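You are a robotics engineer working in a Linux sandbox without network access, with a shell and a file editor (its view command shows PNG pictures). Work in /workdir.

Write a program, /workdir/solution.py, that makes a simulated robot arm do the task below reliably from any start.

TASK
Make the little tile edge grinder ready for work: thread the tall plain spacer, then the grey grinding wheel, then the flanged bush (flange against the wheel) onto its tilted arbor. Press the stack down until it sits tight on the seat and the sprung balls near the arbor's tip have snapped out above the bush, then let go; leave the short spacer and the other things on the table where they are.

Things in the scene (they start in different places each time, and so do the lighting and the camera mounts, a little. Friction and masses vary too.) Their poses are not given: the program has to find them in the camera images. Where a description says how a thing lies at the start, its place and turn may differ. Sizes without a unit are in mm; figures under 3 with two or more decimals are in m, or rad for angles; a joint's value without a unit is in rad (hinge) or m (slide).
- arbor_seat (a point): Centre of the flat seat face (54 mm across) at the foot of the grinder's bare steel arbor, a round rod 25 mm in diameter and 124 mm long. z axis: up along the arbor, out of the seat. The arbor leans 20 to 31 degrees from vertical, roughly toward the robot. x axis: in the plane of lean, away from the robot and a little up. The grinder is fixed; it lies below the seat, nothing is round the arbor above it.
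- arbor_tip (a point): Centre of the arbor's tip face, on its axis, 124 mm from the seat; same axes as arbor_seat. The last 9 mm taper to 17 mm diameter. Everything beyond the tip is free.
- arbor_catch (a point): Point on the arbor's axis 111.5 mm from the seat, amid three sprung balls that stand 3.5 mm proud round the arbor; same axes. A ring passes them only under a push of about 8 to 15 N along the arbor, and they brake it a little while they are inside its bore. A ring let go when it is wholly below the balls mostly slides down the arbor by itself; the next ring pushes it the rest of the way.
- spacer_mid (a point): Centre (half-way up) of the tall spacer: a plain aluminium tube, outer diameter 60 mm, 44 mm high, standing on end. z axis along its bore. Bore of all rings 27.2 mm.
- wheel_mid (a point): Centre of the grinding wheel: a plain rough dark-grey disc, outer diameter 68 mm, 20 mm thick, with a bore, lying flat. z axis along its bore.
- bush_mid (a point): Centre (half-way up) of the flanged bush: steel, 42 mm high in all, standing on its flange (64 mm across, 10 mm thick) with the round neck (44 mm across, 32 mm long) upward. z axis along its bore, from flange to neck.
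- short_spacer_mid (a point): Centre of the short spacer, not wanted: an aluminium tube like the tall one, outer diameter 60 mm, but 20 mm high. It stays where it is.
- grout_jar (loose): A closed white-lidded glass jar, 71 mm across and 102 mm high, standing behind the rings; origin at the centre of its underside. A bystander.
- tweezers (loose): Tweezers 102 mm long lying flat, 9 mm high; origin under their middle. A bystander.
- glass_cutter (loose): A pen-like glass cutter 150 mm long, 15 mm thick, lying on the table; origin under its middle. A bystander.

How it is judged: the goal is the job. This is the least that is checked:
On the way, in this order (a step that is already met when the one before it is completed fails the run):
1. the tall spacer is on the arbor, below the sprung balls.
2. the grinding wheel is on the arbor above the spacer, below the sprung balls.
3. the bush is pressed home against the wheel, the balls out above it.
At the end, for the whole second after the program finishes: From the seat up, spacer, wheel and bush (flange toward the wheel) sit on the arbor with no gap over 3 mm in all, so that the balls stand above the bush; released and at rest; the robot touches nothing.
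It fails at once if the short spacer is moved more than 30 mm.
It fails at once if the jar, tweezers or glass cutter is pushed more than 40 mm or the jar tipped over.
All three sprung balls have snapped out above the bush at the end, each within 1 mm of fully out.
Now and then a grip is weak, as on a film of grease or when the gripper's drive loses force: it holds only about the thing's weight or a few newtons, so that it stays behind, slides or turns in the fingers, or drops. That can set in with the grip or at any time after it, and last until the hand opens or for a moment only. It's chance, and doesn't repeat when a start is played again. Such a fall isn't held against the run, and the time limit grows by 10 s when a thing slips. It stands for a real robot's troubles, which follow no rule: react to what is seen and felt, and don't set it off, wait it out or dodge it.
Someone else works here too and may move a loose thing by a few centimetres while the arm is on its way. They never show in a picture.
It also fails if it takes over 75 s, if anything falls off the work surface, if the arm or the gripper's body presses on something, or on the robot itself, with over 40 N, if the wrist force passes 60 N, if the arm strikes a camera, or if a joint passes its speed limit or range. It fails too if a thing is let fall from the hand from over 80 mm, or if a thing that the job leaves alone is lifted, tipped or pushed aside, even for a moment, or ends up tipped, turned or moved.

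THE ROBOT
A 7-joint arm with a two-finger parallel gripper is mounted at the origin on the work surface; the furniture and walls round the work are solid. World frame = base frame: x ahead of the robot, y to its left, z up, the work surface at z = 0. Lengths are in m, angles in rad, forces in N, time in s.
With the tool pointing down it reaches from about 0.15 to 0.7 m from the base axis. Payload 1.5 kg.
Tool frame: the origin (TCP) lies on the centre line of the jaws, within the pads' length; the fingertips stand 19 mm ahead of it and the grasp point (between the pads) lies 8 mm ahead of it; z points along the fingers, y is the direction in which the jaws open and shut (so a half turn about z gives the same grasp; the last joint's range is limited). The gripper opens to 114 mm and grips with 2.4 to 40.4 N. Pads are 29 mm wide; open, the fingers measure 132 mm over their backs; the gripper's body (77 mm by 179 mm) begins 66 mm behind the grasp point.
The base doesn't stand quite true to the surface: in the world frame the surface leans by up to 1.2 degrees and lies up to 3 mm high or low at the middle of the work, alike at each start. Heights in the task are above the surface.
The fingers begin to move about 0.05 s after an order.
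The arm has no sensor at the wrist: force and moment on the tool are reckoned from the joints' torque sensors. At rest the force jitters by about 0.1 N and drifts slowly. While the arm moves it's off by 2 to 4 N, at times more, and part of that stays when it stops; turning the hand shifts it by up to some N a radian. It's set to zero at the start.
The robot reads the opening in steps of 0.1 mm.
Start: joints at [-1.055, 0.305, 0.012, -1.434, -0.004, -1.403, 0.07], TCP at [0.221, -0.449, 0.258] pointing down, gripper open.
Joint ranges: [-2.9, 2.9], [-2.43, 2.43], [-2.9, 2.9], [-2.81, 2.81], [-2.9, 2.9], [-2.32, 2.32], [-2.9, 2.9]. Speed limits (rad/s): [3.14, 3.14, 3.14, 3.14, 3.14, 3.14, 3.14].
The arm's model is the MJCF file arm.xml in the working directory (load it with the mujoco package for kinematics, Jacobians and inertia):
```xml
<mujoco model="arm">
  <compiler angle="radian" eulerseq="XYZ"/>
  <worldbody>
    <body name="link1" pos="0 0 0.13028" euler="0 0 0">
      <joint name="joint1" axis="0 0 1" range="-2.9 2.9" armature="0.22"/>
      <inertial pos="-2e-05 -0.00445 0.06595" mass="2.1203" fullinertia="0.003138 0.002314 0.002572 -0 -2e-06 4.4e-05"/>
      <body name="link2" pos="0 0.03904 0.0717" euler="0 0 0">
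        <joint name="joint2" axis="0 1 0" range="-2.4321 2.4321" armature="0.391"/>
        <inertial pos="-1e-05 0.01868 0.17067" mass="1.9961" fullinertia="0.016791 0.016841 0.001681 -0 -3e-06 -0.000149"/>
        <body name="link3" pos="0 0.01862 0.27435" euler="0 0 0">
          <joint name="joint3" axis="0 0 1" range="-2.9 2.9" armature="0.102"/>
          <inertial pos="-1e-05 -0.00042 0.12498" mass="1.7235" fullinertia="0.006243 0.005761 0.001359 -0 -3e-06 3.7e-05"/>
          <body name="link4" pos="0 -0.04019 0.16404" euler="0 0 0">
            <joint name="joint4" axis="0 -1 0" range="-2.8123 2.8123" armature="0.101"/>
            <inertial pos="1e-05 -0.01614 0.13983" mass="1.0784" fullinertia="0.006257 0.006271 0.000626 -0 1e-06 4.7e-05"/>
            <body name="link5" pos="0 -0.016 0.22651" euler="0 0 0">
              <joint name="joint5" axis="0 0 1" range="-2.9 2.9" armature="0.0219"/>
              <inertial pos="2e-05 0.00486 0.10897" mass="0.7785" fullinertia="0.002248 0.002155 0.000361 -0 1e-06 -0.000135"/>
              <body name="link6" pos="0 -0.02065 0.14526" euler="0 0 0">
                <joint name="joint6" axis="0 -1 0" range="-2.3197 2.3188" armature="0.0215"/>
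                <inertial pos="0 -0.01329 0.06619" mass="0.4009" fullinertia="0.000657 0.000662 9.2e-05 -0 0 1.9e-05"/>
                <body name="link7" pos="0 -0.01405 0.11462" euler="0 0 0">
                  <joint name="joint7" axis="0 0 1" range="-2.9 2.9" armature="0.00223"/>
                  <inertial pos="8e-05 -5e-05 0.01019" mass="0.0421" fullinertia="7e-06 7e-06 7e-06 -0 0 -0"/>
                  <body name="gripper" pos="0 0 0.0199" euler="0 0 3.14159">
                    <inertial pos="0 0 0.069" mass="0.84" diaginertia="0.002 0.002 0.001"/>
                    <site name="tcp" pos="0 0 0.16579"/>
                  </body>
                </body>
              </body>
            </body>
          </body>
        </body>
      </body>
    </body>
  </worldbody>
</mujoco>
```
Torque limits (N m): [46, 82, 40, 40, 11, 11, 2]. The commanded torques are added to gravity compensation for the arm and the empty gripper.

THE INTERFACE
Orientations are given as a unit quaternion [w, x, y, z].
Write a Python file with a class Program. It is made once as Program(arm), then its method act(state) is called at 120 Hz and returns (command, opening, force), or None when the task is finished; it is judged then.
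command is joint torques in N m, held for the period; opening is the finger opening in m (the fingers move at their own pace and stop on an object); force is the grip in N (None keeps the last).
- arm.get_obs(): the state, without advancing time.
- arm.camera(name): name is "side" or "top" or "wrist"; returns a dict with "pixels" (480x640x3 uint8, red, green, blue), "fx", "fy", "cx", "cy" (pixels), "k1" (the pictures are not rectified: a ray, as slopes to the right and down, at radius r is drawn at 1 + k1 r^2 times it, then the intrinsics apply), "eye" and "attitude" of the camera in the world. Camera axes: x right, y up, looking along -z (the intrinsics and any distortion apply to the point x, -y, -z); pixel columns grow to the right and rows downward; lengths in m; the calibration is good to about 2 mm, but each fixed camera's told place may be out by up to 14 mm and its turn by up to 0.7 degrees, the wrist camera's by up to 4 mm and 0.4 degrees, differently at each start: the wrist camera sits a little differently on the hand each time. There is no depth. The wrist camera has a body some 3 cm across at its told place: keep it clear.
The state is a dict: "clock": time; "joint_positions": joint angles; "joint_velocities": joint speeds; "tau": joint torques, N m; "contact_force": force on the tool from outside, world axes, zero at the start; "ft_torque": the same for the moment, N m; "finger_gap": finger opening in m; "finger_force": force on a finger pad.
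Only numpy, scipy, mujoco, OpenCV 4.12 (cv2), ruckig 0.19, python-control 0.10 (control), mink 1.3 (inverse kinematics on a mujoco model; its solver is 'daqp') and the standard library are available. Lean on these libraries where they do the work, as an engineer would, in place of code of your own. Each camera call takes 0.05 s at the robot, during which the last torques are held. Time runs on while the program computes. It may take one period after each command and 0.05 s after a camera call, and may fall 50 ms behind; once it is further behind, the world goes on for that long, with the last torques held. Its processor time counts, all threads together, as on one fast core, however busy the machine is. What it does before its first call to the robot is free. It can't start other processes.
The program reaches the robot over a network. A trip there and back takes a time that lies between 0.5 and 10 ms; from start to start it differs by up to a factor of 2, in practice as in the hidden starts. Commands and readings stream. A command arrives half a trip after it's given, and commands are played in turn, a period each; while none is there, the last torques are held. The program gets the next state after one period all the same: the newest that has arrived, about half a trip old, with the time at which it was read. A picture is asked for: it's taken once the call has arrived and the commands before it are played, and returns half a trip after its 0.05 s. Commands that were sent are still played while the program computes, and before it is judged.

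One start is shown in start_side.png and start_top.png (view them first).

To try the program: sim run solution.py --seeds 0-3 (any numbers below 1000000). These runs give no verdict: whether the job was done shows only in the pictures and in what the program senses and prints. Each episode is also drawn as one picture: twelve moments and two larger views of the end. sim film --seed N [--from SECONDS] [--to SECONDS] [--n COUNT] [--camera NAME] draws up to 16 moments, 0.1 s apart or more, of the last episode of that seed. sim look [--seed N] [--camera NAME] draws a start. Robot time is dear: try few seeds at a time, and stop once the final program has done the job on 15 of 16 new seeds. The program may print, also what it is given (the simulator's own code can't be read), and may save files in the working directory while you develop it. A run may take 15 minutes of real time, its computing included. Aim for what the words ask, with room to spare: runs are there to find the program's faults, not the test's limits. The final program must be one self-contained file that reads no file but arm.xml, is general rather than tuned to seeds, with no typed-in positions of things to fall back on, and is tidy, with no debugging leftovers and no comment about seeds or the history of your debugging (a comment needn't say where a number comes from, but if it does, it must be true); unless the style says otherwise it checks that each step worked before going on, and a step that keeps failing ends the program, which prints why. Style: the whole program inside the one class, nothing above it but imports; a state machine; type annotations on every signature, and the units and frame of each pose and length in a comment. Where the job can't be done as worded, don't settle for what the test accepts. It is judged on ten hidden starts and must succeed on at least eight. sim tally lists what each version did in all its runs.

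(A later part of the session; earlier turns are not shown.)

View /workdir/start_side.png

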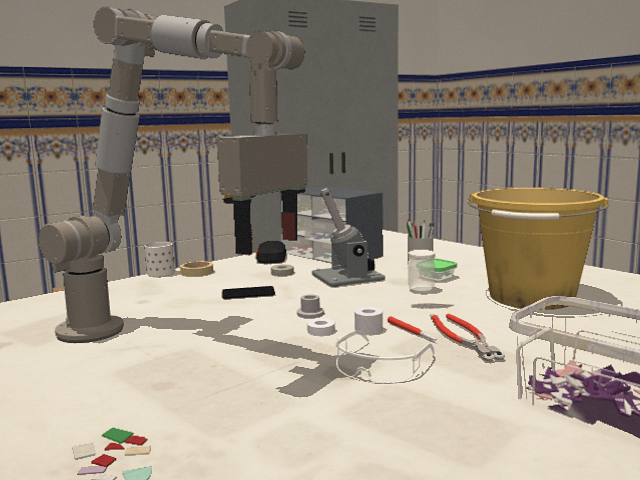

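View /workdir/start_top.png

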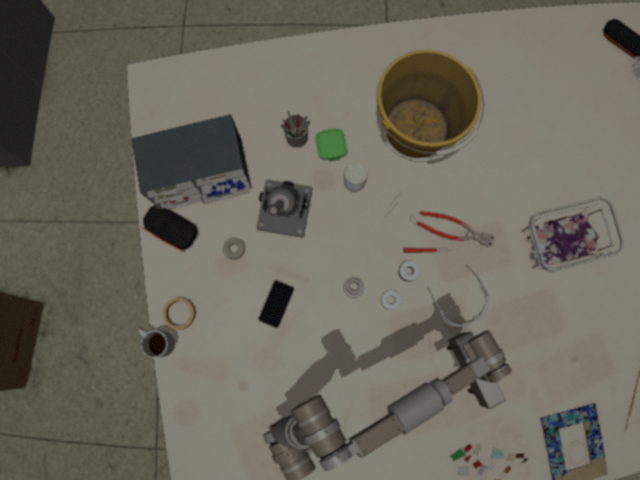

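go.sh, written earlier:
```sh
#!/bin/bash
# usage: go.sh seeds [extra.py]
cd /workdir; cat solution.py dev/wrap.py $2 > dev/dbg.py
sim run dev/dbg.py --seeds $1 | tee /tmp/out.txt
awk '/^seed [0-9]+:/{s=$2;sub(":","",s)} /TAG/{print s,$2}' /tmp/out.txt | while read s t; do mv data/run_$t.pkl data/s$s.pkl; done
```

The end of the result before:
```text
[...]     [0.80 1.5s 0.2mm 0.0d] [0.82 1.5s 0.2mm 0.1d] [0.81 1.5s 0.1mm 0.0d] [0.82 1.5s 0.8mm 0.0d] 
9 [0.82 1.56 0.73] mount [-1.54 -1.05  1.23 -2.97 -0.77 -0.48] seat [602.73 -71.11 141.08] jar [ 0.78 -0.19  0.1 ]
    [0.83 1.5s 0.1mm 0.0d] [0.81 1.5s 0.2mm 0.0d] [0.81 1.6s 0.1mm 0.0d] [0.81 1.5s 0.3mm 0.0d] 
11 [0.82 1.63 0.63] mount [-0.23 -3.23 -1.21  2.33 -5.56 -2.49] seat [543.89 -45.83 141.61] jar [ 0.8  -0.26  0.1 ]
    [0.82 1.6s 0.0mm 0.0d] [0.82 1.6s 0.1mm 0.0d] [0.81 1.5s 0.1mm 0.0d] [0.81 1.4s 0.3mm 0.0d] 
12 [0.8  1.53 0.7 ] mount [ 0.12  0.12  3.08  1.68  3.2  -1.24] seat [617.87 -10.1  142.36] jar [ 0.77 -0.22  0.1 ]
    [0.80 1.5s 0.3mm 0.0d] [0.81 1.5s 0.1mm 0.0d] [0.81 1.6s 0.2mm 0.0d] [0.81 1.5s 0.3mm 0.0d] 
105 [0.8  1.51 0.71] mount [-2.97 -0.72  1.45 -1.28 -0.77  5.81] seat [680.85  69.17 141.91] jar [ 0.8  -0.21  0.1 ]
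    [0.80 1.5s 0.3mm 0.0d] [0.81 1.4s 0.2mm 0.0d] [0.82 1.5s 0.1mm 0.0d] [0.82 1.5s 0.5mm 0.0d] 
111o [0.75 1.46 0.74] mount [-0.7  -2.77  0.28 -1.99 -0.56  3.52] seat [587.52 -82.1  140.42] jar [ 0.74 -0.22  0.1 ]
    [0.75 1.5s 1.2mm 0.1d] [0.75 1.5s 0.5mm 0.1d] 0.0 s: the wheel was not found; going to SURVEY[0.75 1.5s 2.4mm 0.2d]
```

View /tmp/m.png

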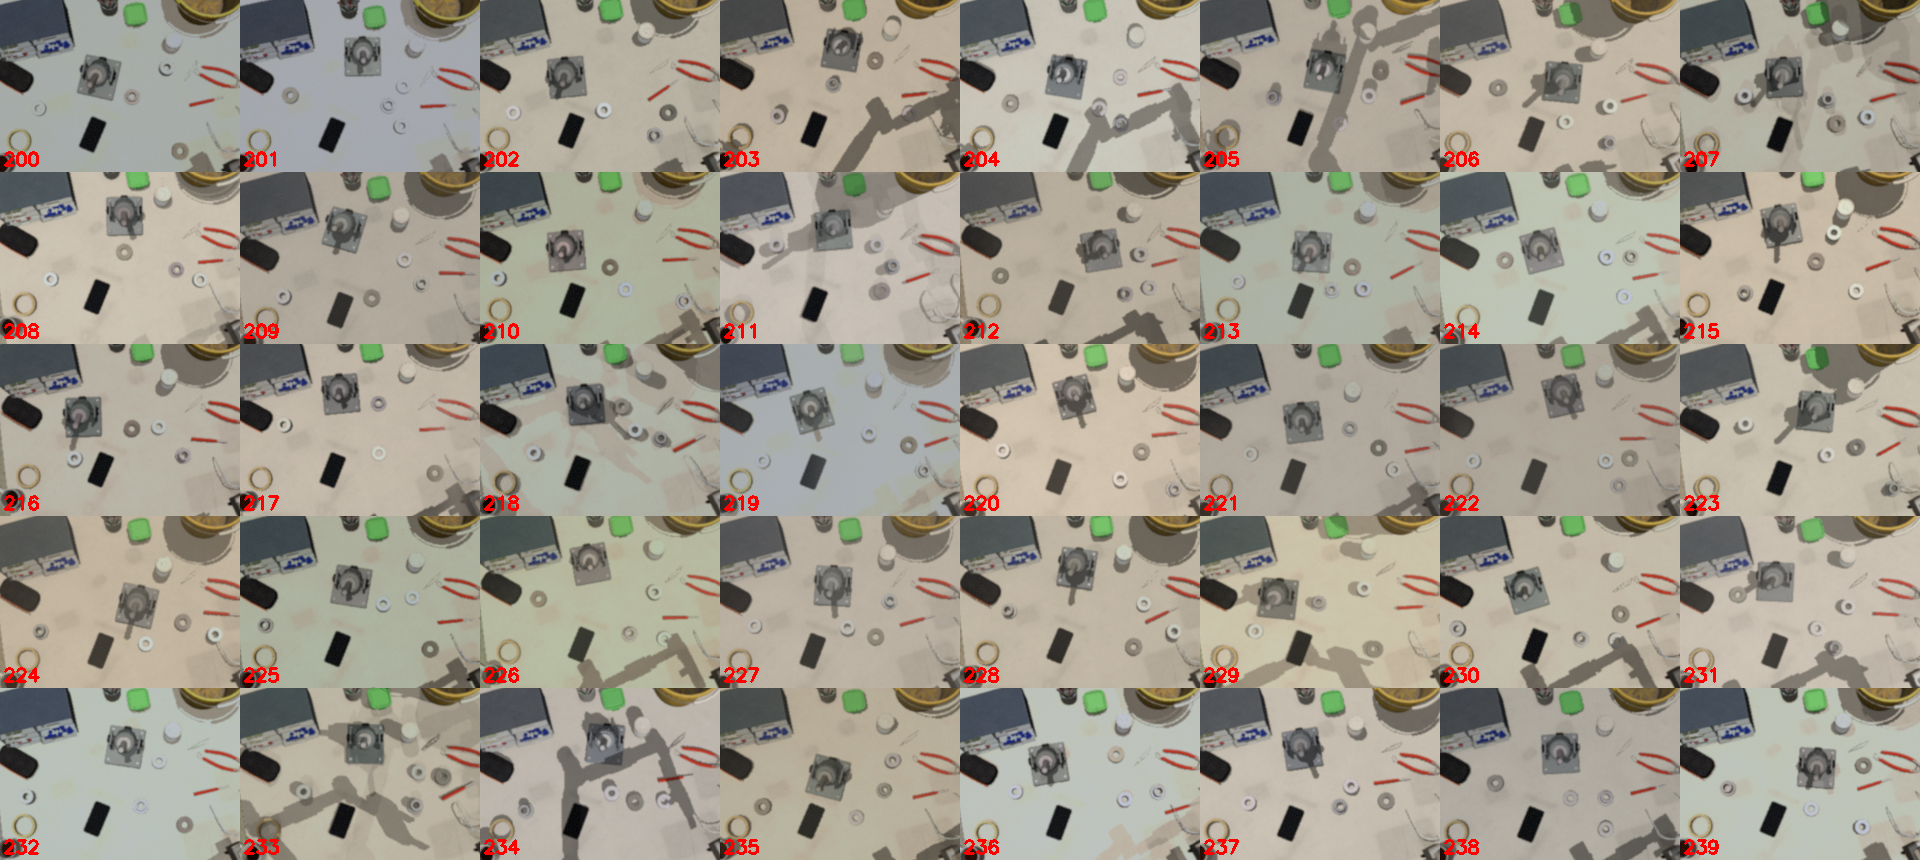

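```bash
cd /workdir; cat > dev/w.py <<'E'
import sys;sys.path.insert(0,'dev')
from rep import *
from scipy.spatial.transform import Rotation as R
p=Program(None);P,L=load('111o');V0=[view(p,c) for c in P[:3]];r=np.random.default_rng(1);m=np.array([-0.7,-2.77,0.28,-1.99,-0.56,3.52])*1e-3
for k in range(6):
    e=np.r_[p._unit(r.normal(size=3))*.0045,p._unit(r.normal(size=3))*.007]*(k<5)+m
    V=[v._replace(eye=v.eye+v.turn@e[:3],turn=v.turn@R.from_rotvec(e[3:]).as_matrix()) for v in V0]
    pl=p._plane(np.array([.47,0,.02]),p.UP,.33,.6,.0025);a=p._circles(V,pl,[.0336]);b=p._circles(V,pl,[.0136])
    for s in(np.minimum(a,b),(a+b)/2):
        o=''
        for c in p._peaks(s,pl,5,.02):
            f=p._fit(V,[p._standing('wheel',c)])[0];o+=f" {c[:2]} {s[(pl==c).all(2)][0]:.2f} z{f.foot[2]*1e3:.0f} m{p._match(V,f):.2f};"
        print(k,o)
E
python dev/w.py
```

```text
0  [ 0.52 -0.23] 0.46 z3 m0.44; [ 0.43 -0.21] 0.40 z-3 m0.37; [ 0.42 -0.11] 0.40 z3 m0.66; [0.42 0.18] 0.40 z4 m0.42; [0.37 0.33] 0.34 z1 m0.36;
0  [ 0.52 -0.23] 0.59 z3 m0.44; [ 0.42 -0.11] 0.54 z3 m0.67; [ 0.43 -0.22] 0.49 z-4 m0.49; [0.42 0.18] 0.42 z3 m0.39; [0.37 0.34] 0.37 z-0 m0.43;
1  [0.43 0.18] 0.43 z1 m0.39; [ 0.42 -0.1 ] 0.42 z-4 m0.68; [ 0.44 -0.22] 0.42 z4 m0.48; [ 0.53 -0.23] 0.41 z-5 m0.45; [0.38 0.34] 0.36 z-2 m0.38;
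1  [ 0.52 -0.23] 0.59 z-5 m0.45; [ 0.42 -0.1 ] 0.54 z-4 m0.68; [ 0.43 -0.22] 0.46 z4 m0.49; [0.43 0.18] 0.43 z1 m0.39; [0.37 0.34] 0.36 z-2 m0.39;
2  [ 0.44 -0.22] 0.48 z-3 m0.49; [0.43 0.19] 0.44 z-1 m0.43; [ 0.53 -0.23] 0.44 z-5 m0.53; [ 0.43 -0.11] 0.41 z-6 m0.65; [0.38 0.34] 0.33 z-4 m0.35;
2  [ 0.53 -0.23] 0.61 z-5 m0.53; [ 0.43 -0.1 ] 0.54 z-6 m0.65; [ 0.44 -0.22] 0.50 z-3 m0.49; [0.43 0.19] 0.47 z-1 m0.43; [0.37 0.35] 0.35 z-3 m0.40;
3  [ 0.43 -0.11] 0.45 z-3 m0.66; [0.43 0.18] 0.45 z1 m0.42; [ 0.53 -0.23] 0.44 z-2 m0.49; [ 0.44 -0.22] 0.42 z6 m0.50; [0.38 0.34] 0.34 z-5 m0.38;
3  [ 0.53 -0.23] 0.62 z-2 m0.49; [ 0.43 -0.11] 0.58 z-3 m0.66; [0.43 0.18] 0.45 z1 m0.42; [ 0.44 -0.22] 0.43 z6 m0.50; [0.38 0.34] 0.36 z-5 m0.38;
4  [ 0.43 -0.11] 0.43 z-2 m0.66; [ 0.53 -0.23] 0.43 z2 m0.44; [0.43 0.18] 0.42 z1 m0.40; [ 0.44 -0.22] 0.40 z6 m0.50; [0.37 0.34] 0.31 z-1 m0.37;
4  [ 0.53 -0.23] 0.62 z-2 m0.48; [ 0.43 -0.11] 0.58 z-2 m0.66; [0.43 0.18] 0.44 z1 m0.40; [ 0.44 -0.22] 0.44 z-3 m0.48; [0.37 0.34] 0.36 z-3 m0.44;
5  [ 0.43 -0.11] 0.45 z-3 m0.62; [0.43 0.18] 0.44 z1 m0.44; [ 0.53 -0.23] 0.44 z-2 m0.49; [ 0.44 -0.22] 0.43 z0 m0.44; [0.37 0.34] 0.33 z-3 m0.35;
5  [ 0.53 -0.23] 0.63 z-2 m0.49; [ 0.43 -0.11] 0.57 z-3 m0.62; [0.43 0.18] 0.46 z1 m0.44; [ 0.44 -0.22] 0.45 z-4 m0.46; [0.37 0.34] 0.36 z-1 m0.44;
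```

```bash
cd /workdir; PYTHONPATH=dev:$PYTHONPATH python - <<'E'
from ed import *
rep("return np.min([(cv2.filter2D(cos, -1, hoop * np.cos(angle))\n                        + cv2","return np.mean([(cv2.filter2D(cos, -1, hoop * np.cos(angle))\n                         + cv2")
rep("                       for hoop in hoops]","                        for hoop in hoops]")
rep("plane, 3, 0.02)","plane, 6, 0.03)")
rep("""        if min(self._match([view], self.things["arbor"]) for view in views[-2:]) < self.MATCH:""","""        if self._match(views[-2:], self.things["arbor"]) < self.MATCH:""")
save()
E
dev/go.sh 111,205,211,233 | grep -v drawn
```

```text
seed 111: ran (43.73 s, 2.19 s of it while the program computed)
  peaks (forces smoothed over 0.04 s; joint_speed as a share of its limit): {'wrist_N': 26.06, 'joint_speed': 0.77}
  printed:
    TAG 1699211914
    jars [ 741.8 -216.3] survey {'spacer': 0.88, 'short spacer': 0.81, 'bush': 0.81, 'wheel': 0.64, 'arbor': 0.78}
    mount [-0.3 -2.5  0.9 -2.8 -0.6  4.6] table [ 5.2 -1.7 -5. ] seat [586.8 -82.5 140.2] lean 29.1 az 13.3
     refind spacer True [ 0.6 -0.1 -0.1] 0.89; refind spacer True [ 0.3 -0.1  0. ] 0.85;
     held [-0.4 -0.1 32.3] d [ 0.2  0.4 -0.9] [ 0.1 -0. ] 0.92;
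     held [-0.2 -0.1 32.3] d [ 0.2 -0.   0.1] [0. 0.] 0.83; pushed: held foot 102.3 tips 115.7;
     held [-0.4 -0.1 32.2] d [-0.2  0.  -0.1] [ 0.1 -0. ] 0.85; pushed: held foot 41.6 tips 54.9; threaded -1.9 [-1.3 -0.2 -0.7] 0.83
     refind wheel True [0.2 0.1 0.3] 0.79; refind wheel True [-0.  -0.1 -0. ] 0.79;
     held [ 0.6  0.1 23.7] d [ 0.3 -0.6 -0.5] [-0. -0.] 0.87;
     held [ 0.6 -0.1 23.9] d [-0.  -0.2  0.1] [-0.3  0. ] 0.83; pushed: held foot 101.7 tips 106.5;
     held [ 0.5 -0.  23.9] d [-0.   0.1  0.1] [-0.2  0. ] 0.77; pushed: held foot 50.0 tips 54.9; threaded 42.6 [-1.4  0.4 -0.7] 0.70
     refind bush True [ 0.3 -0.  -0.1] 0.83; refind bush True [ 0.1 -0.1  0. ] 0.83;
     held [-0.4 -0.  33.4] d [-0.6 -0.7  0.2] [0.7 0. ] 0.84;
     held [-0.3 -0.2 33.7] d [ 0.1 -0.2  0.3] [0.5 0. ] 0.74; pushed: held foot 101.6 tips 116.3;
     held [-0.1 -0.1 33.7] d [ 0.1  0.1 -0. ] [ 0.1 -0. ] 0.72; pushed: held foot 63.0 tips 77.8; threaded 62.2 [-0.9  1.  -0.5] 0.68
    42.4 s: the stack is home
    SURVE@0.0 CALIB@4.1 APPRO@8.1 GRASP@10.4 LIFT@12.5 CARRY@13.2 ALIGN@15.1 ENGAG@15.7 SLIDE@16.8 INSPE@18.3 APPRO@19.7 GRASP@23.2 LIFT@25.1 CARRY@25.8 ALIGN@27.8 ENGAG@28.4 SLIDE@29.5 INSPE@30.9 APPRO@32.2 GRASP@33.9 LIFT@35.8 CARRY@36.5 ALIGN@38.1 ENGAG@38.7 SLIDE@39.8 INSPE@41.2 DONE@42.4
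seed 205: ran (41.34 s, 2.29 s of it while the program computed)
  peaks (forces smoothed over 0.04 s; joint_speed as a share of its limit): {'wrist_N': 27.76, 'joint_speed': 0.58}; upsets: ['spacer was moved 21 mm at 9.4 s']
  printed:
    TAG 1698994001
    jars [ 774.7 -214.5] survey {'short spacer': 0.78, 'spacer': 0.83, 'bush': 0.83, 'wheel': 0.8, 'arbor': 0.78}
    mount [ 2.1  2.   2.5  1.2 -0.8 -3.7] table [10.7 -1.8 -7.4] seat [610.8 -37.3 141.8] lean 25.6 az -7.1
     refind spacer True [ -1.8 -21.1  -0.2] 0.87; refind spacer True [0.3 0.2 0. ] 0.79;
     held [ 0.5  0.1 32.4] d [ 0.2 -0.6 -0.8] [ 0.1 -0. ] 0.81;
     held [ 0.5 -0.  32.7] d [ 0.  -0.1  0.3] [-0.1 -0. ] 0.84; pushed: held foot 102.2 tips 115.9;
     held [ 0.6 -0.  32.5] d [ 0.1 -0.  -0.2] [-0.1  0. ] 0.84; pushed: held foot 41.3 tips 55.1; threaded -1.8 [-1.1  0.6 -0.6] 0.93
     refind wheel True [ 0.  -0.1  0. ] 0.89; refind wheel True [-0.  -0.1 -0. ] 0.89;
     held [ 1.7  0.1 23.7] d [ 0.3  0.3 -0.4] [-1.1 -0. ] 0.89;
     held [ 1.7 -0.1 23.4] d [ 0.  -0.3 -0.3] [-0.9  0. ] 0.88; pushed: held foot 101.8 tips 106.3;
     held [ 2.  -0.  22.9] d [ 0.3  0.1 -0.5] [-1.3  0. ] 0.80; pushed: held foot 50.6 tips 55.0; threaded 43.4 [-1.6  0.1 -0.7] 0.73
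     refind bush True [ 0.7 -0.1 -0.1] 0.86; refind bush True [ 0.2 -0.   0. ] 0.86;
     held [ 3.6  0.1 30. ] d [ 3.  -0.6 -3.2] [-1.7  0. ] 0.81;
     held [ 0.4 -0.  32.1] d [-3.1 -0.2  2.2] [0.9 0. ] 0.91; pushed: held foot 102.4 tips 115.5;
     held [ 0.5 -0.1 32.6] d [ 0.1 -0.1  0.5] [0.2 0. ] 0.83; pushed: held foot 64.1 tips 77.2; threaded 61.4 [-1.   0.9 -0.5] 0.81
    40.0 s: the stack is home
    SURVE@0.0 CALIB@4.0 APPRO@7.9 GRASP@10.1 LIFT@12.2 CARRY@12.8 ALIGN@14.6 ENGAG@15.2 SLIDE@16.3 INSPE@17.8 APPRO@19.1 GRASP@20.9 LIFT@22.9 CARRY@23.5 ALIGN@25.4 ENGAG@26.1 SLIDE@27.2 INSPE@28.5 APPRO@29.8 GRASP@31.5 LIFT@33.4 CARRY@34.1 ALIGN@35.8 ENGAG@36.4 SLIDE@37.5 INSPE@38.8 DONE@40.0
seed 211: stopped at 19.18 s: the arm or the gripper's body pressed on something with over 40 N (gripper body/arm wrist3 on drawer_cabinet_c20) (19.18 s, 2.65 s of it while the program computed)
  peaks (forces smoothed over 0.04 s; joint_speed as a share of its limit): {'wrist_N': 52.92, 'joint_speed': 0.73}; upsets: ['spacer was moved 22 mm at 9.9 s']
  printed:
    TAG 1698899408
    jars [ 789.  -225.4] survey {'spacer': 0.87, 'wheel': 0.79, 'bush': 0.83, 'short spacer': 0.79, 'arbor': 0.84}
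    mount [ 0.4  0.3  1.6  0.7  0.6 -4.3] table [ 5.4 -0.5 -4.5] seat [689.6 -15.6 142.3] lean 24.7 az 5.9
     refind spacer True [20.9  8.8  0.1] 0.86;10.9 s: bumped above the spacer; going to APPROACH
    12.4 s: bumped on the way to the spacer; going to SEARCH
seed 233: ran (46.83 s, 2.47 s of it while the program computed)
  peaks (forces smoothed over 0.04 s; joint_speed as a share of its limit): {'wrist_N': 27.47, 'joint_speed': 0.61}
  printed:
    TAG 1698861551
    jars [ 743.5 -213.9] survey {'wheel': 0.85, 'spacer': 0.82, 'short spacer': 0.82, 'bush': 0.79, 'arbor': 0.87}
    mount [ 1.1 -1.2 -2.3 -0.4 -3.3  0.3] table [ 9.4 -0.  -6.7] seat [692.6 -38.1 143.8] lean 23.0 az 1.0
     refind spacer True [ 0.5 -0.1 -0. ] 0.88; refind spacer True [-0.  0. -0.] 0.89;
     held [-0.6 -0.1 33.1] d [ 0.2  0.3 -0.1] [-0.1 -0. ] 0.88;13.3 s: the grip on the spacer is weak; going to PUT_BACK
     refind spacer True [1.1 0.4 0. ] 0.90;
     held [-0.7 -0.2 32.6] d [ 0.2  0.4 -0.9] [ 0.1 -0. ] 0.89;
     held [-0.8 -0.1 32.4] d [-0.1  0.1 -0.2] [-0.  0.] 0.79; pushed: held foot 101.5 tips 114.9;
     held [-0.6 -0.3 32.5] d [ 0.1 -0.2  0.1] [ 0.1 -0. ] 0.81; pushed: held foot 41.6 tips 55.0; threaded -1.5 [-1.  -0.6 -0.4] 0.74
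     refind wheel True [ 0.3  0.3 -0.1] 0.86; refind wheel True [-0.1 -0.3 -0. ] 0.86;
     held [ 0.4 -0.2 23.6] d [ 0.5  0.6 -0.6] [-1.2  0. ] 0.93;
     held [ 0.3 -0.2 23.4] d [-0.1 -0.  -0.2] [-1. -0.] 0.89; pushed: held foot 100.5 tips 104.9;
     held [ 0.9 -0.3 22.6] d [ 0.5 -0.  -0.8] [-2.1  0. ] 0.82; pushed: held foot 50.7 tips 55.0; threaded 41.9 [-1.3 -0.4 -0.6] 0.68
     refind bush True [0.4 0.1 0.2] 0.79; refind bush True [ 0.  -0.1  0. ] 0.86;
     held [-0.1 -0.1 33.2] d [-0.2  0.9 -0. ] [ 0. -0.] 0.85;
     held [-0.1 -0.3 32.4] d [ 0.  -0.2 -0.7] [0.9 0. ] 0.80; pushed: held foot 101.3 tips 114.7;
     held [-0.1 -0.2 32.5] d [0. 0. 0.] [ 0.9 -0. ] 0.87; pushed: held foot 64.0 tips 77.4; threaded 61.8 [-0.9  0.1 -0.4] 0.85
    45.5 s: the stack is home
    SURVE@0.0 CALIB@4.0 APPRO@8.3 GRASP@10.6 LIFT@12.7 PUT_B@13.3 GRASP@14.6 LIFT@16.6 CARRY@17.2 ALIGN@19.1 ENGAG@19.8 SLIDE@20.9 INSPE@22.4 APPRO@23.7 GRASP@25.7 LIFT@27.7 CARRY@28.4 ALIGN@30.4 ENGAG@31.1 SLIDE@32.2 INSPE@33.6 APPRO@34.9 GRASP@36.7 LIFT@38.6 CARRY@39.3 ALIGN@41.2 ENGAG@41.8 SLIDE@42.9 INSPE@44.3 DONE@45.5
4 run
```

```bash
cd /workdir; python dev/show.py 211 "[1,2,5]"; cp $(ls -t pics/film_*_211.png | head -1) /tmp/f.png; python - <<'E'
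import sys;sys.path.insert(0,'dev')
from rep import *
P,L=load(211);k=(L[:,0]>9.8)&(L[:,0]<12.6);print(L[k][::12,[0,1,5,6,7,10,11,12,13]]);print(L[-1,[0,1,5,6,7,10]]);print(P[6]['things'])
E
```

View /tmp/f.png

View /tmp/m.png

```text
[[  9.81   3.     0.64   0.22   0.24   1.33  -1.91   1.63   1.76]
 [  9.91   3.     0.64   0.22   0.2    1.33  -0.05   0.01   1.57]
 [ 10.01   3.     0.64   0.22   0.16   1.33  -1.35  -0.36   0.46]
 [ 10.11   3.     0.64   0.22   0.14   1.33  -0.8    1.81  -0.71]
 [ 10.21   3.     0.64   0.22   0.13   1.33   0.92   1.76   1.44]
 [ 10.31   3.     0.64   0.22   0.13   1.33   0.14   0.35   2.02]
 [ 10.41   3.     0.64   0.22   0.13   1.33   0.36   0.93   1.77]
 [ 10.64   4.     0.64   0.22   0.13   1.33  -0.73   0.18   2.76]
 [ 10.74   4.     0.64   0.22   0.12   1.33  -1.3   -0.24   3.81]
 [ 10.84   4.     0.65   0.22   0.11   1.33  -4.55  -1.39   5.8 ]
 [ 10.94   4.     0.65   0.22   0.09   1.33 -14.45  -2.31  15.29]
 [ 11.04   3.     0.65   0.22   0.1    1.33 -12.25  -1.85  13.14]
 [ 11.14   3.     0.65   0.22   0.11   1.33  -5.81  -1.09  -6.68]
 [ 11.24   3.     0.65   0.22   0.14   1.33 -10.27  -2.47  -4.44]
 [ 11.34   3.     0.65   0.22   0.18   1.33  -1.08   0.61   0.29]
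 [ 11.44   3.     0.65   0.22   0.23   1.33   0.56  -0.33   0.73]
 [ 11.54   3.     0.65   0.22   0.27   1.33  -1.09   1.3   -1.95]
 [ 11.64   3.     0.66   0.22   0.3    1.33  -2.33  -1.1    1.25]
 [ 11.74   3.     0.66   0.23   0.3    1.33  -1.15   0.17   0.47]
 [ 11.84   3.     0.66   0.23   0.27   1.33   0.41   0.04   4.55]
 [ 11.94   3.     0.66   0.23   0.23   1.33   0.45   0.9    0.6 ]
 [ 12.04   3.     0.66   0.23   0.19   1.33  -0.2    1.66   0.04]
 [ 12.14   3.     0.66   0.23   0.16   1.33   0.45   1.48  -0.12]
 [ 12.24   3.     0.66   0.23   0.14   1.33 -11.05   2.08  29.06]
 [ 12.34   3.     0.66   0.23   0.13   1.33 -15.77   3.91  52.76]
 [ 12.44  14.     0.66   0.23   0.13   1.33 -14.6    3.39  51.78]
 [ 12.54  14.     0.66   0.23   0.14   1.33 -10.81   1.18  36.48]]
[18.94  3.    0.66  0.23  0.17 -1.47]
{'spacer': ('spacer', array([ 0.66,  0.23, -0.  ]), array([-0.01,  0.  ,  1.  ])), 'wheel': ('wheel', array([ 0.45, -0.21, -0.  ]), array([0., 0., 1.])), 'bush': ('bush', array([ 0.55, -0.26, -0.  ]), array([0., 0., 1.])), 'short spacer': ('short spacer', array([ 0.64, -0.19, -0.  ]), array([0., 0., 1.])), 'arbor': ('arbor', array([ 0.69, -0.02,  0.14]), array([-0.42, -0.03,  0.91]))}
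```

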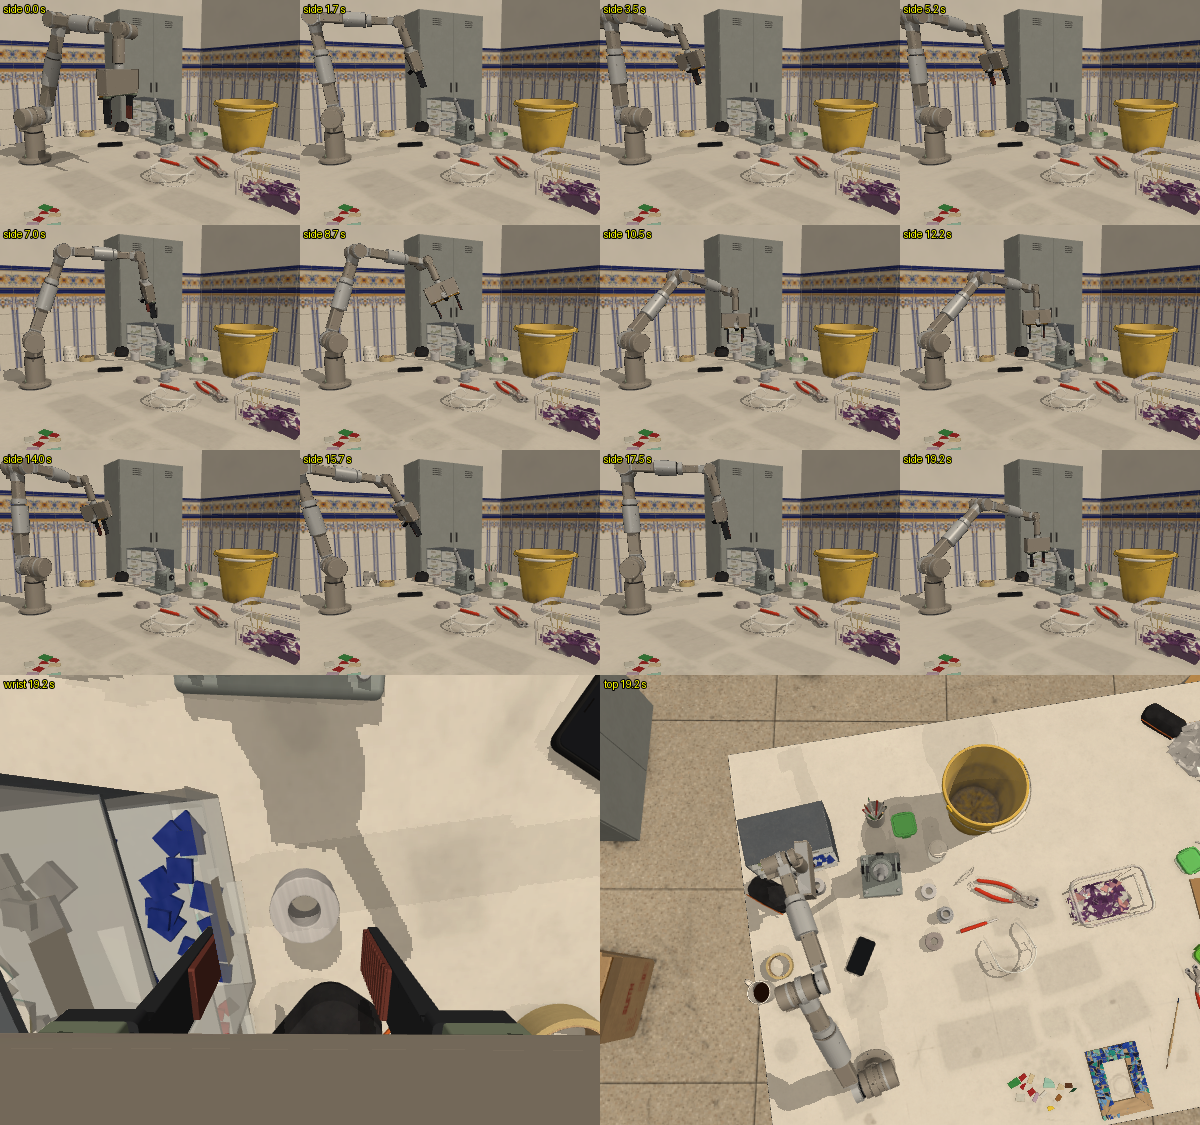

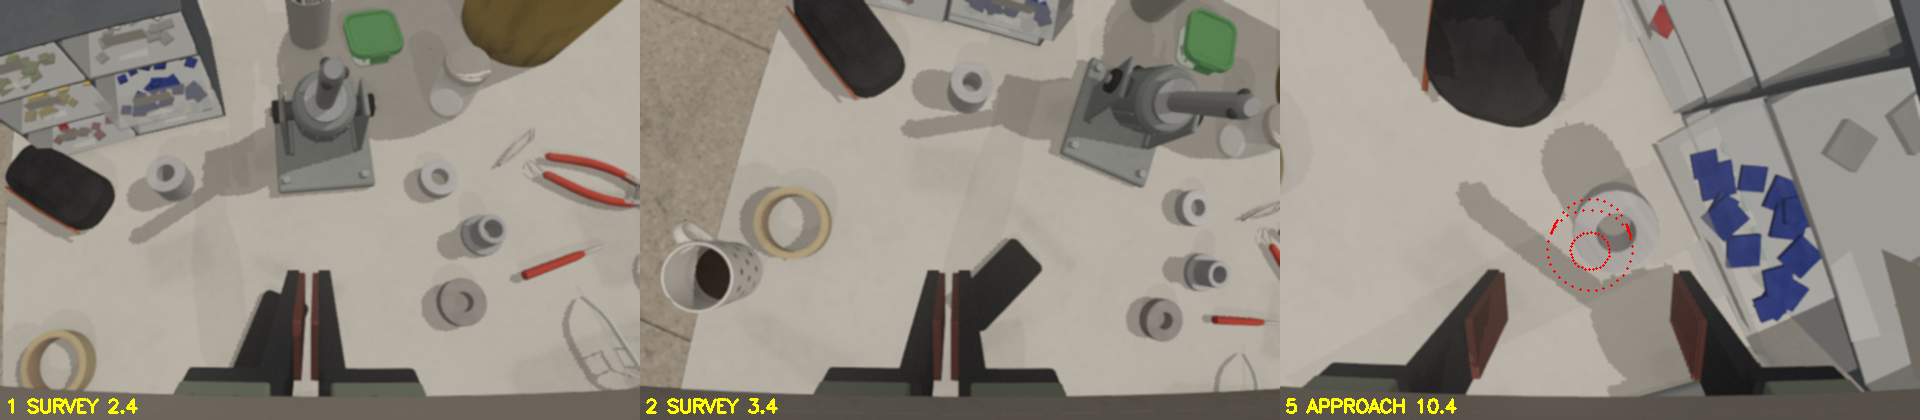

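```bash
cd /workdir; PYTHONPATH=dev:$PYTHONPATH python - <<'E'
from ed import *
between("    def _crowding(","    # ---------------------------------------------------------------- motion",'''    def _overhang(self, yaws: NDArray | float) -> NDArray:
        """How far (m) the gripper's body or camera juts out of the work area at yaws (rad)."""
        foot = self.things[self.ring].foot  # m, world
        turn = np.atleast_1d(yaws) - self._heading(foot)
        body = self.BODY_HALF_X * abs(np.cos(turn)) + self.BODY_HALF_Y * abs(np.sin(turn))  # m
        camera = self.CAMERA_X * np.cos(turn) + self.CAMERA_RADIUS  # m
        return np.maximum(np.hypot(*foot[:2]) + np.maximum(body, camera) - self.WORK_RADIUS, 0)

    def _crowding(self, view: View, yaws: NDArray | float) -> NDArray:
        """For grasps at yaws (rad): 0 with ample room for body and fingers, over 1 when tight."""
        x, y = self._beside_hand(self._clutter(view), yaws)
        pad = self._grip_width() / 2 + self.FINGER_ROOM  # the open finger's, m, tool y
        under = (abs(x) < 0.02) & (y > pad - 0.003) & (y < pad + 0.018)
        return (np.maximum(2 - self._room(yaws) / 0.02, 0) ** 2
                + np.minimum(under.sum(axis=1) / 20, 2.5)
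                + (self._overhang(yaws) / 0.045) ** 2
                + sum(3 * np.cos(yaws - yaw) ** 4 for yaw in self.blocked_yaws))

''')
rep('''        to_body = np.hypot(np.maximum(abs(x) - 0.039, 0), np.maximum(y - 0.09, 0))  # m
        to_camera = np.hypot(x - 0.08, y) - 0.02  # m
''','''        to_body = np.hypot(np.maximum(abs(x) - self.BODY_HALF_X, 0),
                           np.maximum(y - self.BODY_HALF_Y, 0))  # m
        to_camera = np.hypot(x - self.CAMERA_X, y) - self.CAMERA_RADIUS  # m
''')
rep('''    FULL_OPENING = 0.114''','''    BODY_HALF_X, BODY_HALF_Y = 0.039, 0.09  # of the gripper's body, m, tool
    CAMERA_X, CAMERA_RADIUS = 0.08, 0.02  # m, tool
    FULL_OPENING = 0.114''')
rep('''    # Areas searched''','''    WORK_RADIUS = 0.71  # m from the robot's axis; furniture may stand beyond it
    # Areas searched''')
rep("np.linspace(-2.4, 2.4, 25)","np.linspace(-2.75, 2.85, 29)")
rep("self._grasp_pose(yaw, 0.10)","self._grasp_pose(yaw, 0.13)")
rep('''        self.retries: Counter''','''        self.blocked_yaws: list[float] = []  # rad, world: the hand bumped going for this ring
        self.retries: Counter''')
rep('''            return self._retry(self.State.SEARCH, f"bumped on the way to the {self.ring}")''','''            return self._blocked(yaw)''')
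rep('''            return self._retry(self.State.APPROACH, f"bumped above the {self.ring}")''','''            return self._blocked(yaw)''')
rep('''            return self._retry(self.State.APPROACH, f"bumped beside the {self.ring}")''','''            return self._blocked(yaw)''')
rep('''    def _survey(self)''','''    def _blocked(self, yaw: float) -> State:
        """After a bump at this yaw (rad, world), goes for the ring with the hand turned."""
        self.blocked_yaws.append(yaw)
        return self._retry(self.State.BACK_OFF, f"bumped on the way to the {self.ring}")

    def _survey(self)''')
rep('''    def _put_back(''','''    def _back_off(self) -> Steps:
        """Rises clear of whatever the hand bumped into."""
        yield from self._move(self._overhead(self.pose), speed=0.3)
        return self.State.APPROACH

    def _put_back(''')
rep("        PUT_BACK = auto()\n","        BACK_OFF = auto()\n        PUT_BACK = auto()\n")
rep("            self.State.PUT_BACK: self._put_back,\n","            self.State.BACK_OFF: self._back_off,\n            self.State.PUT_BACK: self._put_back,\n")
rep("        del self.things[self.ring]\n","        del self.things[self.ring]\n        self.blocked_yaws.clear()\n")
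rep('''        taken &= self._sample(view.clear''','''        taken |= grey < 0.35 * np.percentile(grey, 75)
        taken &= self._sample(view.clear''')
rep("Table points (m, world) near the ring under something thin, coloured or another ring.","Table points (m, world) near the ring under a thin, dark or coloured thing or a ring.")
rep("self._grasp_yaw(view)) + 1.0:","self._grasp_yaw(view)) + 0.8:")
save()
E
cat > dev/yaw.py <<'E'
import sys;sys.path.insert(0,'dev')
from rep import *
p=Program(None);p._clutter=lambda v:np.zeros((0,3));r=np.random.default_rng(0);O=[]
while len(O)<1500:
    g=np.array([r.uniform(.54,.72),r.uniform(-.08,.14),.142]);R=r.uniform(.6,.71);h=r.uniform(.15,.6);f=R*np.array([np.cos(h),np.sin(h),0])
    if np.linalg.norm((g-f)[:2])<.15 or f[1]<g[1]:continue
    p.things=dict(arbor=p.Body('arbor',g,p._leaning(r.uniform(.35,.54),p._heading(g)+r.uniform(-.25,.25))),spacer=p.Body('spacer',f,p.UP));p.pose[5]=r.choice([-1.5,1.3])
    y=p._grasp_yaw(None);t=y-.25;cab=.78-f@[np.cos(.25),np.sin(.25),0]-max(.039*abs(np.cos(t))+.09*abs(np.sin(t)),.081*np.cos(t)+.015);O.append((R,p._room(y)[0],cab))
O=np.array(O)
for a in np.arange(.6,.71,.02):
    k=(O[:,0]>a)&(O[:,0]<a+.02);print(round(a,2),'room',np.percentile(O[k,1],[0,10,50])*1e3,'cabinet',np.percentile(O[k,2],[0,10,50])*1e3)
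E
export OMP_NUM_THREADS=1 OPENBLAS_NUM_THREADS=1; python dev/yaw.py; awk 'length>100' solution.py; dev/go.sh 211,215,218,207 | grep -v drawn
```

```text
0.6 room [30.6  39.95 95.56] cabinet [63.63 70.81 83.99]
0.62 room [31.14 40.04 87.52] cabinet [48.45 56.09 68.13]
0.64 room [26.01 39.48 99.98] cabinet [30.74 43.59 60.97]
0.66 room [23.07 32.92 80.63] cabinet [ 7.39 23.81 47.15]
0.68 room [17.42 36.   95.97] cabinet [-12.27   3.51  27.89]
0.7 room [ 18.2  33.4 100.5] cabinet [-21.13  -7.72  17.24]
seed 211: ran (25.6 s, 2.55 s of it while the program computed)
  peaks (forces smoothed over 0.04 s; joint_speed as a share of its limit): {'wrist_N': 14.86, 'joint_speed': 0.71}; upsets: ['spacer was moved 22 mm at 10.4 s']
  printed:
    TAG 1866291019
    jars [ 789.  -225.4] survey {'spacer': 0.87, 'wheel': 0.79, 'bush': 0.83, 'short spacer': 0.79, 'arbor': 0.84}
    mount [ 0.4  0.3  1.6  0.7  0.7 -4.3] table [ 5.4 -0.6 -4.5] seat [689.6 -15.6 142.3] lean 24.7 az 5.9
     refind spacer True [20.6  8.3  0.1] 0.86; refind spacer True [-0.1  0.2 -0. ] 0.82;12.3 s: bumped on the way to the spacer; going to BACK_OFF
     refind spacer True [0.4 0.  0. ] 0.85;15.7 s: no room for the hand at the spacer; going to APPROACH
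     refind spacer True [-0.5 -0.2 -0. ] 0.84;18.5 s: no room for the hand at the spacer; going to APPROACH
     refind spacer True [0.5 0.3 0. ] 0.84;21.4 s: no room for the hand at the spacer; going to APPROACH
     refind spacer True [-0.4 -0.3 -0. ] 0.84;24.2 s: giving up: no room for the hand at the spacer
    SURVE@0.0 CALIB@4.1 APPRO@8.3 GRASP@11.0 BACK_@12.3 APPRO@13.4 FAILE@24.2
seed 215: ran (43.16 s, 2.33 s of it while the program computed)
  peaks (forces smoothed over 0.04 s; joint_speed as a share of its limit): {'wrist_N': 26.25, 'joint_speed': 0.74}; upsets: ['spacer was moved 25 mm at 10.8 s']
  printed:
    TAG 1866264982
    jars [ 754.2 -229.6] survey {'spacer': 0.87, 'wheel': 0.82, 'bush': 0.79, 'short spacer': 0.77, 'arbor': 0.81}
    mount [-0.2  0.7 -0.   5.1  2.1  2.8] table [ 8.1 -0.5 -6.5] seat [673.5  22.3 141.2] lean 26.6 az 9.8
     refind spacer True [-16.   19.3  -0.5] 0.79; refind spacer True [-0.  -0.4  0. ] 0.81;
     held [ 0.5 -0.2 32.4] d [ 0.   0.6 -0.9] [-0.1  0. ] 0.78;
     held [ 0.4 -0.1 32.5] d [-0.1  0.   0.2] [-0.2  0. ] 0.78; pushed: held foot 101.3 tips 114.8;
     held [ 0.4 -0.1 32.6] d [0.  0.1 0.1] [-0.1 -0. ] 0.84; pushed: held foot 41.3 tips 54.8; threaded -1.9 [-1.  -0.6 -0.5] 0.85
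     refind wheel True [0.3 0.1 0. ] 0.90; refind wheel True [-0.1  0.  -0. ] 0.88;
     held [ 0.6 -0.1 23.3] d [ 0.5  0.1 -0.8] [-1. -0.] 0.91;
     held [ 0.2  0.  23.4] d [-0.4  0.1  0.1] [-0.5 -0. ] 0.87; pushed: held foot 100.9 tips 105.3;
     held [ 0.2 -0.1 23.8] d [ 0.  -0.1  0.4] [-0.5 -0. ] 0.81; pushed: held foot 50.6 tips 54.9; threaded 42.2 [-1.1 -0.5 -0.6] 0.80
     refind bush True [-0.   0.3 -0.1] 0.81; refind bush True [0. 0. 0.] 0.84;
     held [-1.5 -0.1 33. ] d [-0.3  0.5 -0.2] [ 1. -0.] 0.85;
     held [-1.9 -0.1 33.2] d [-0.4 -0.   0.3] [1.2 0. ] 0.84; pushed: held foot 101.2 tips 115.5;
     held [-1.3 -0.2 33.3] d [ 0.6 -0.1  0. ] [ 0.5 -0. ] 0.81; pushed: held foot 64.1 tips 78.3; threaded 61.5 [-1.1  0.  -0.6] 0.78
    41.9 s: the stack is home
    SURVE@0.0 CALIB@4.1 APPRO@8.1 GRASP@11.6 LIFT@13.9 CARRY@14.5 ALIGN@16.2 ENGAG@16.9 SLIDE@18.0 INSPE@19.5 APPRO@20.8 GRASP@22.4 LIFT@24.5 CARRY@25.1 ALIGN@26.7 ENGAG@27.4 SLIDE@28.5 INSPE@29.8 APPRO@31.2 GRASP@33.0 LIFT@35.0 CARRY@35.7 ALIGN@37.5 ENGAG@38.2 SLIDE@39.2 INSPE@40.6 DONE@41.9
seed 218: ran (42.19 s, 2.42 s of it while the program computed)
  peaks (forces smoothed over 0.04 s; joint_speed as a share of its limit): {'wrist_N': 26.21, 'joint_speed': 0.69}; upsets: ['spacer was moved 30 mm at 9.5 s']
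  printed:
    TAG 1866175499
    jars [ 817.1 -222.6] survey {'short spacer': 0.88, 'bush': 0.83, 'spacer': 0.85, 'wheel': 0.79, 'arbor': 0.86}
    mount [-1.5 -0.2 -0.2 -0.7 -2.3 -3.3] table [ 7.8 -1.5 -6. ] seat [666.7  22.9 143.1] lean 23.1 az 2.5
     refind spacer True [ 15.  -26.3   0.2] 0.92; refind spacer True [-0.1  0.1 -0. ] 0.87;
     held [ 0.6  0.  32.3] d [ 0.1 -0.7 -0.9] [0.1 0. ] 0.90;
     held [ 0.5  0.  32.7] d [-0.1 -0.   0.4] [-0.2 -0. ] 0.87; pushed: held foot 101.0 tips 114.8;
     held [ 0.5 -0.  32.6] d [ 0.  -0.1 -0.1] [0.1 0. ] 0.90; pushed: held foot 41.2 tips 55.0; threaded -1.5 [-1.3  0.1 -0.5] 0.91
     refind wheel True [ 0.1 -0.1 -0.2] 0.85; refind wheel True [-0.2  0.  -0. ] 0.87;
     held [ 0.7 -0.1 23.1] d [ 0.4 -0.2 -0.8] [-0.8 -0. ] 0.88;
     held [ 1.   0.  22.7] d [ 0.3  0.1 -0.4] [-0.8 -0. ] 0.90; pushed: held foot 100.3 tips 104.0;
     held [ 0.5 -0.  23.4] d [-0.5 -0.   0.7] [-0.4  0. ] 0.85; pushed: held foot 51.3 tips 55.0; threaded 42.1 [-0.9 -0.3 -0.4] 0.84
     refind bush True [0.4 0.2 0. ] 0.82; refind bush True [-0.2  0.  -0. ] 0.86;
     held [-0.7 -0.1 33.2] d [-0.3 -0.9 -0. ] [0.4 0. ] 0.89;
     held [-0.6 -0.1 32.8] d [ 0.2  0.  -0.4] [0.7 0. ] 0.85; pushed: held foot 101.3 tips 115.1;
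     held [-0.6 -0.  33.1] d [-0.1  0.1  0.3] [ 0.5 -0. ] 0.91; pushed: held foot 63.9 tips 77.8; threaded 61.5 [-1.2  0.1 -0.5] 0.77
    40.9 s: the stack is home
    SURVE@0.0 CALIB@4.2 APPRO@8.1 GRASP@10.2 LIFT@12.5 CARRY@13.2 ALIGN@14.9 ENGAG@15.6 SLIDE@16.7 INSPE@18.1 APPRO@19.5 GRASP@21.1 LIFT@23.2 CARRY@23.9 ALIGN@25.5 ENGAG@26.2 SLIDE@27.3 INSPE@28.6 APPRO@30.0 GRASP@31.8 LIFT@33.9 CARRY@34.5 ALIGN@36.6 ENGAG@37.2 SLIDE@38.3 INSPE@39.6 DONE@40.9
seed 207: ran (43.74 s, 4.43 s of it while the program computed)
  peaks (forces smoothed over 0.04 s; joint_speed as a share of its limit): {'wrist_N': 27.17, 'joint_speed': 0.58}; upsets: ['spacer was moved 16 mm at 11.6 s']
  printed:
    TAG 1866478125
    jars [ 821.4 -192.3] survey {'short spacer': 0.88, 'wheel': 0.83, 'spacer': 0.8, 'bush': 0.69, 'arbor': 0.74}
    mount [ 1.8  2.2  1.9 -0.5  3.6 -3.5] table [11.4 -2.2 -8. ] seat [612.   40.1 139.9] lean 29.5 az -1.4
     refind spacer True [16.7  1.6  0.2] 0.84; refind spacer True [-0.  -0.1  0. ] 0.89;
     held [-0.2 -0.1 32.5] d [ 0.3  0.5 -0.7] [-0.3  0. ] 0.88;
     held [-0.2 -0.2 32.7] d [ 0.1 -0.   0.2] [-0.3 -0. ] 0.86; pushed: held foot 102.1 tips 115.7;
     held [-0.1 -0.1 32.1] d [ 0.   0.1 -0.5] [-0.1 -0. ] 0.85; pushed: held foot 41.2 tips 54.9; threaded -4.1 [-1.4 -0.8 -0.8] 0.80
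     refind wheel True [0.2 0.2 0.4] 0.87; refind wheel True [-0.2  0.3 -0. ] 0.91;
     held [-0.1 -0.2 23.8] d [ 0.2  0.2 -0.3] [-0.9 -0. ] 0.89;
     held [-0.3 -0.  23.9] d [-0.1  0.2  0. ] [-0.9 -0. ] 0.90; pushed: held foot 101.9 tips 106.7;
     held [-0.4 -0.1 24.1] d [-0.1 -0.1  0.3] [-0.5 -0. ] 0.90; pushed: held foot 50.0 tips 54.9; threaded 41.3 [-0.9 -0.2 -0.5] 0.80
     refind bush True [ 0.  -0.1  0. ] 0.70; refind bush True [-0.1 -0.  -0. ] 0.89;
     held [-0.4 -0.2 33.4] d [-0.1 -0.1  0.3] [-0.1 -0. ] 0.86;
     held [-0.5 -0.1 32.5] d [-0.1  0.1 -0.9] [0.7 0. ] 0.88; pushed: held foot 102.2 tips 115.7;
     held [-0.3 -0.2 32.8] d [ 0.2 -0.1  0.3] [ 0.2 -0. ] 0.81; pushed: held foot 64.1 tips 77.6; threaded 60.8 [-1.3 -0.3 -0.7] 0.76
    42.4 s: the stack is home
    SURVE@0.0 CALIB@4.2 APPRO@10.3 GRASP@12.4 LIFT@14.6 CARRY@15.3 ALIGN@16.9 ENGAG@17.6 SLIDE@18.6 INSPE@20.1 APPRO@21.5 GRASP@23.2 LIFT@25.3 CARRY@25.9 ALIGN@27.7 ENGAG@28.4 SLIDE@29.5 INSPE@30.8 APPRO@32.2 GRASP@33.8 LIFT@35.9 CARRY@36.5 ALIGN@38.1 ENGAG@38.8 SLIDE@39.9 INSPE@41.1 DONE@42.4
4 run
```

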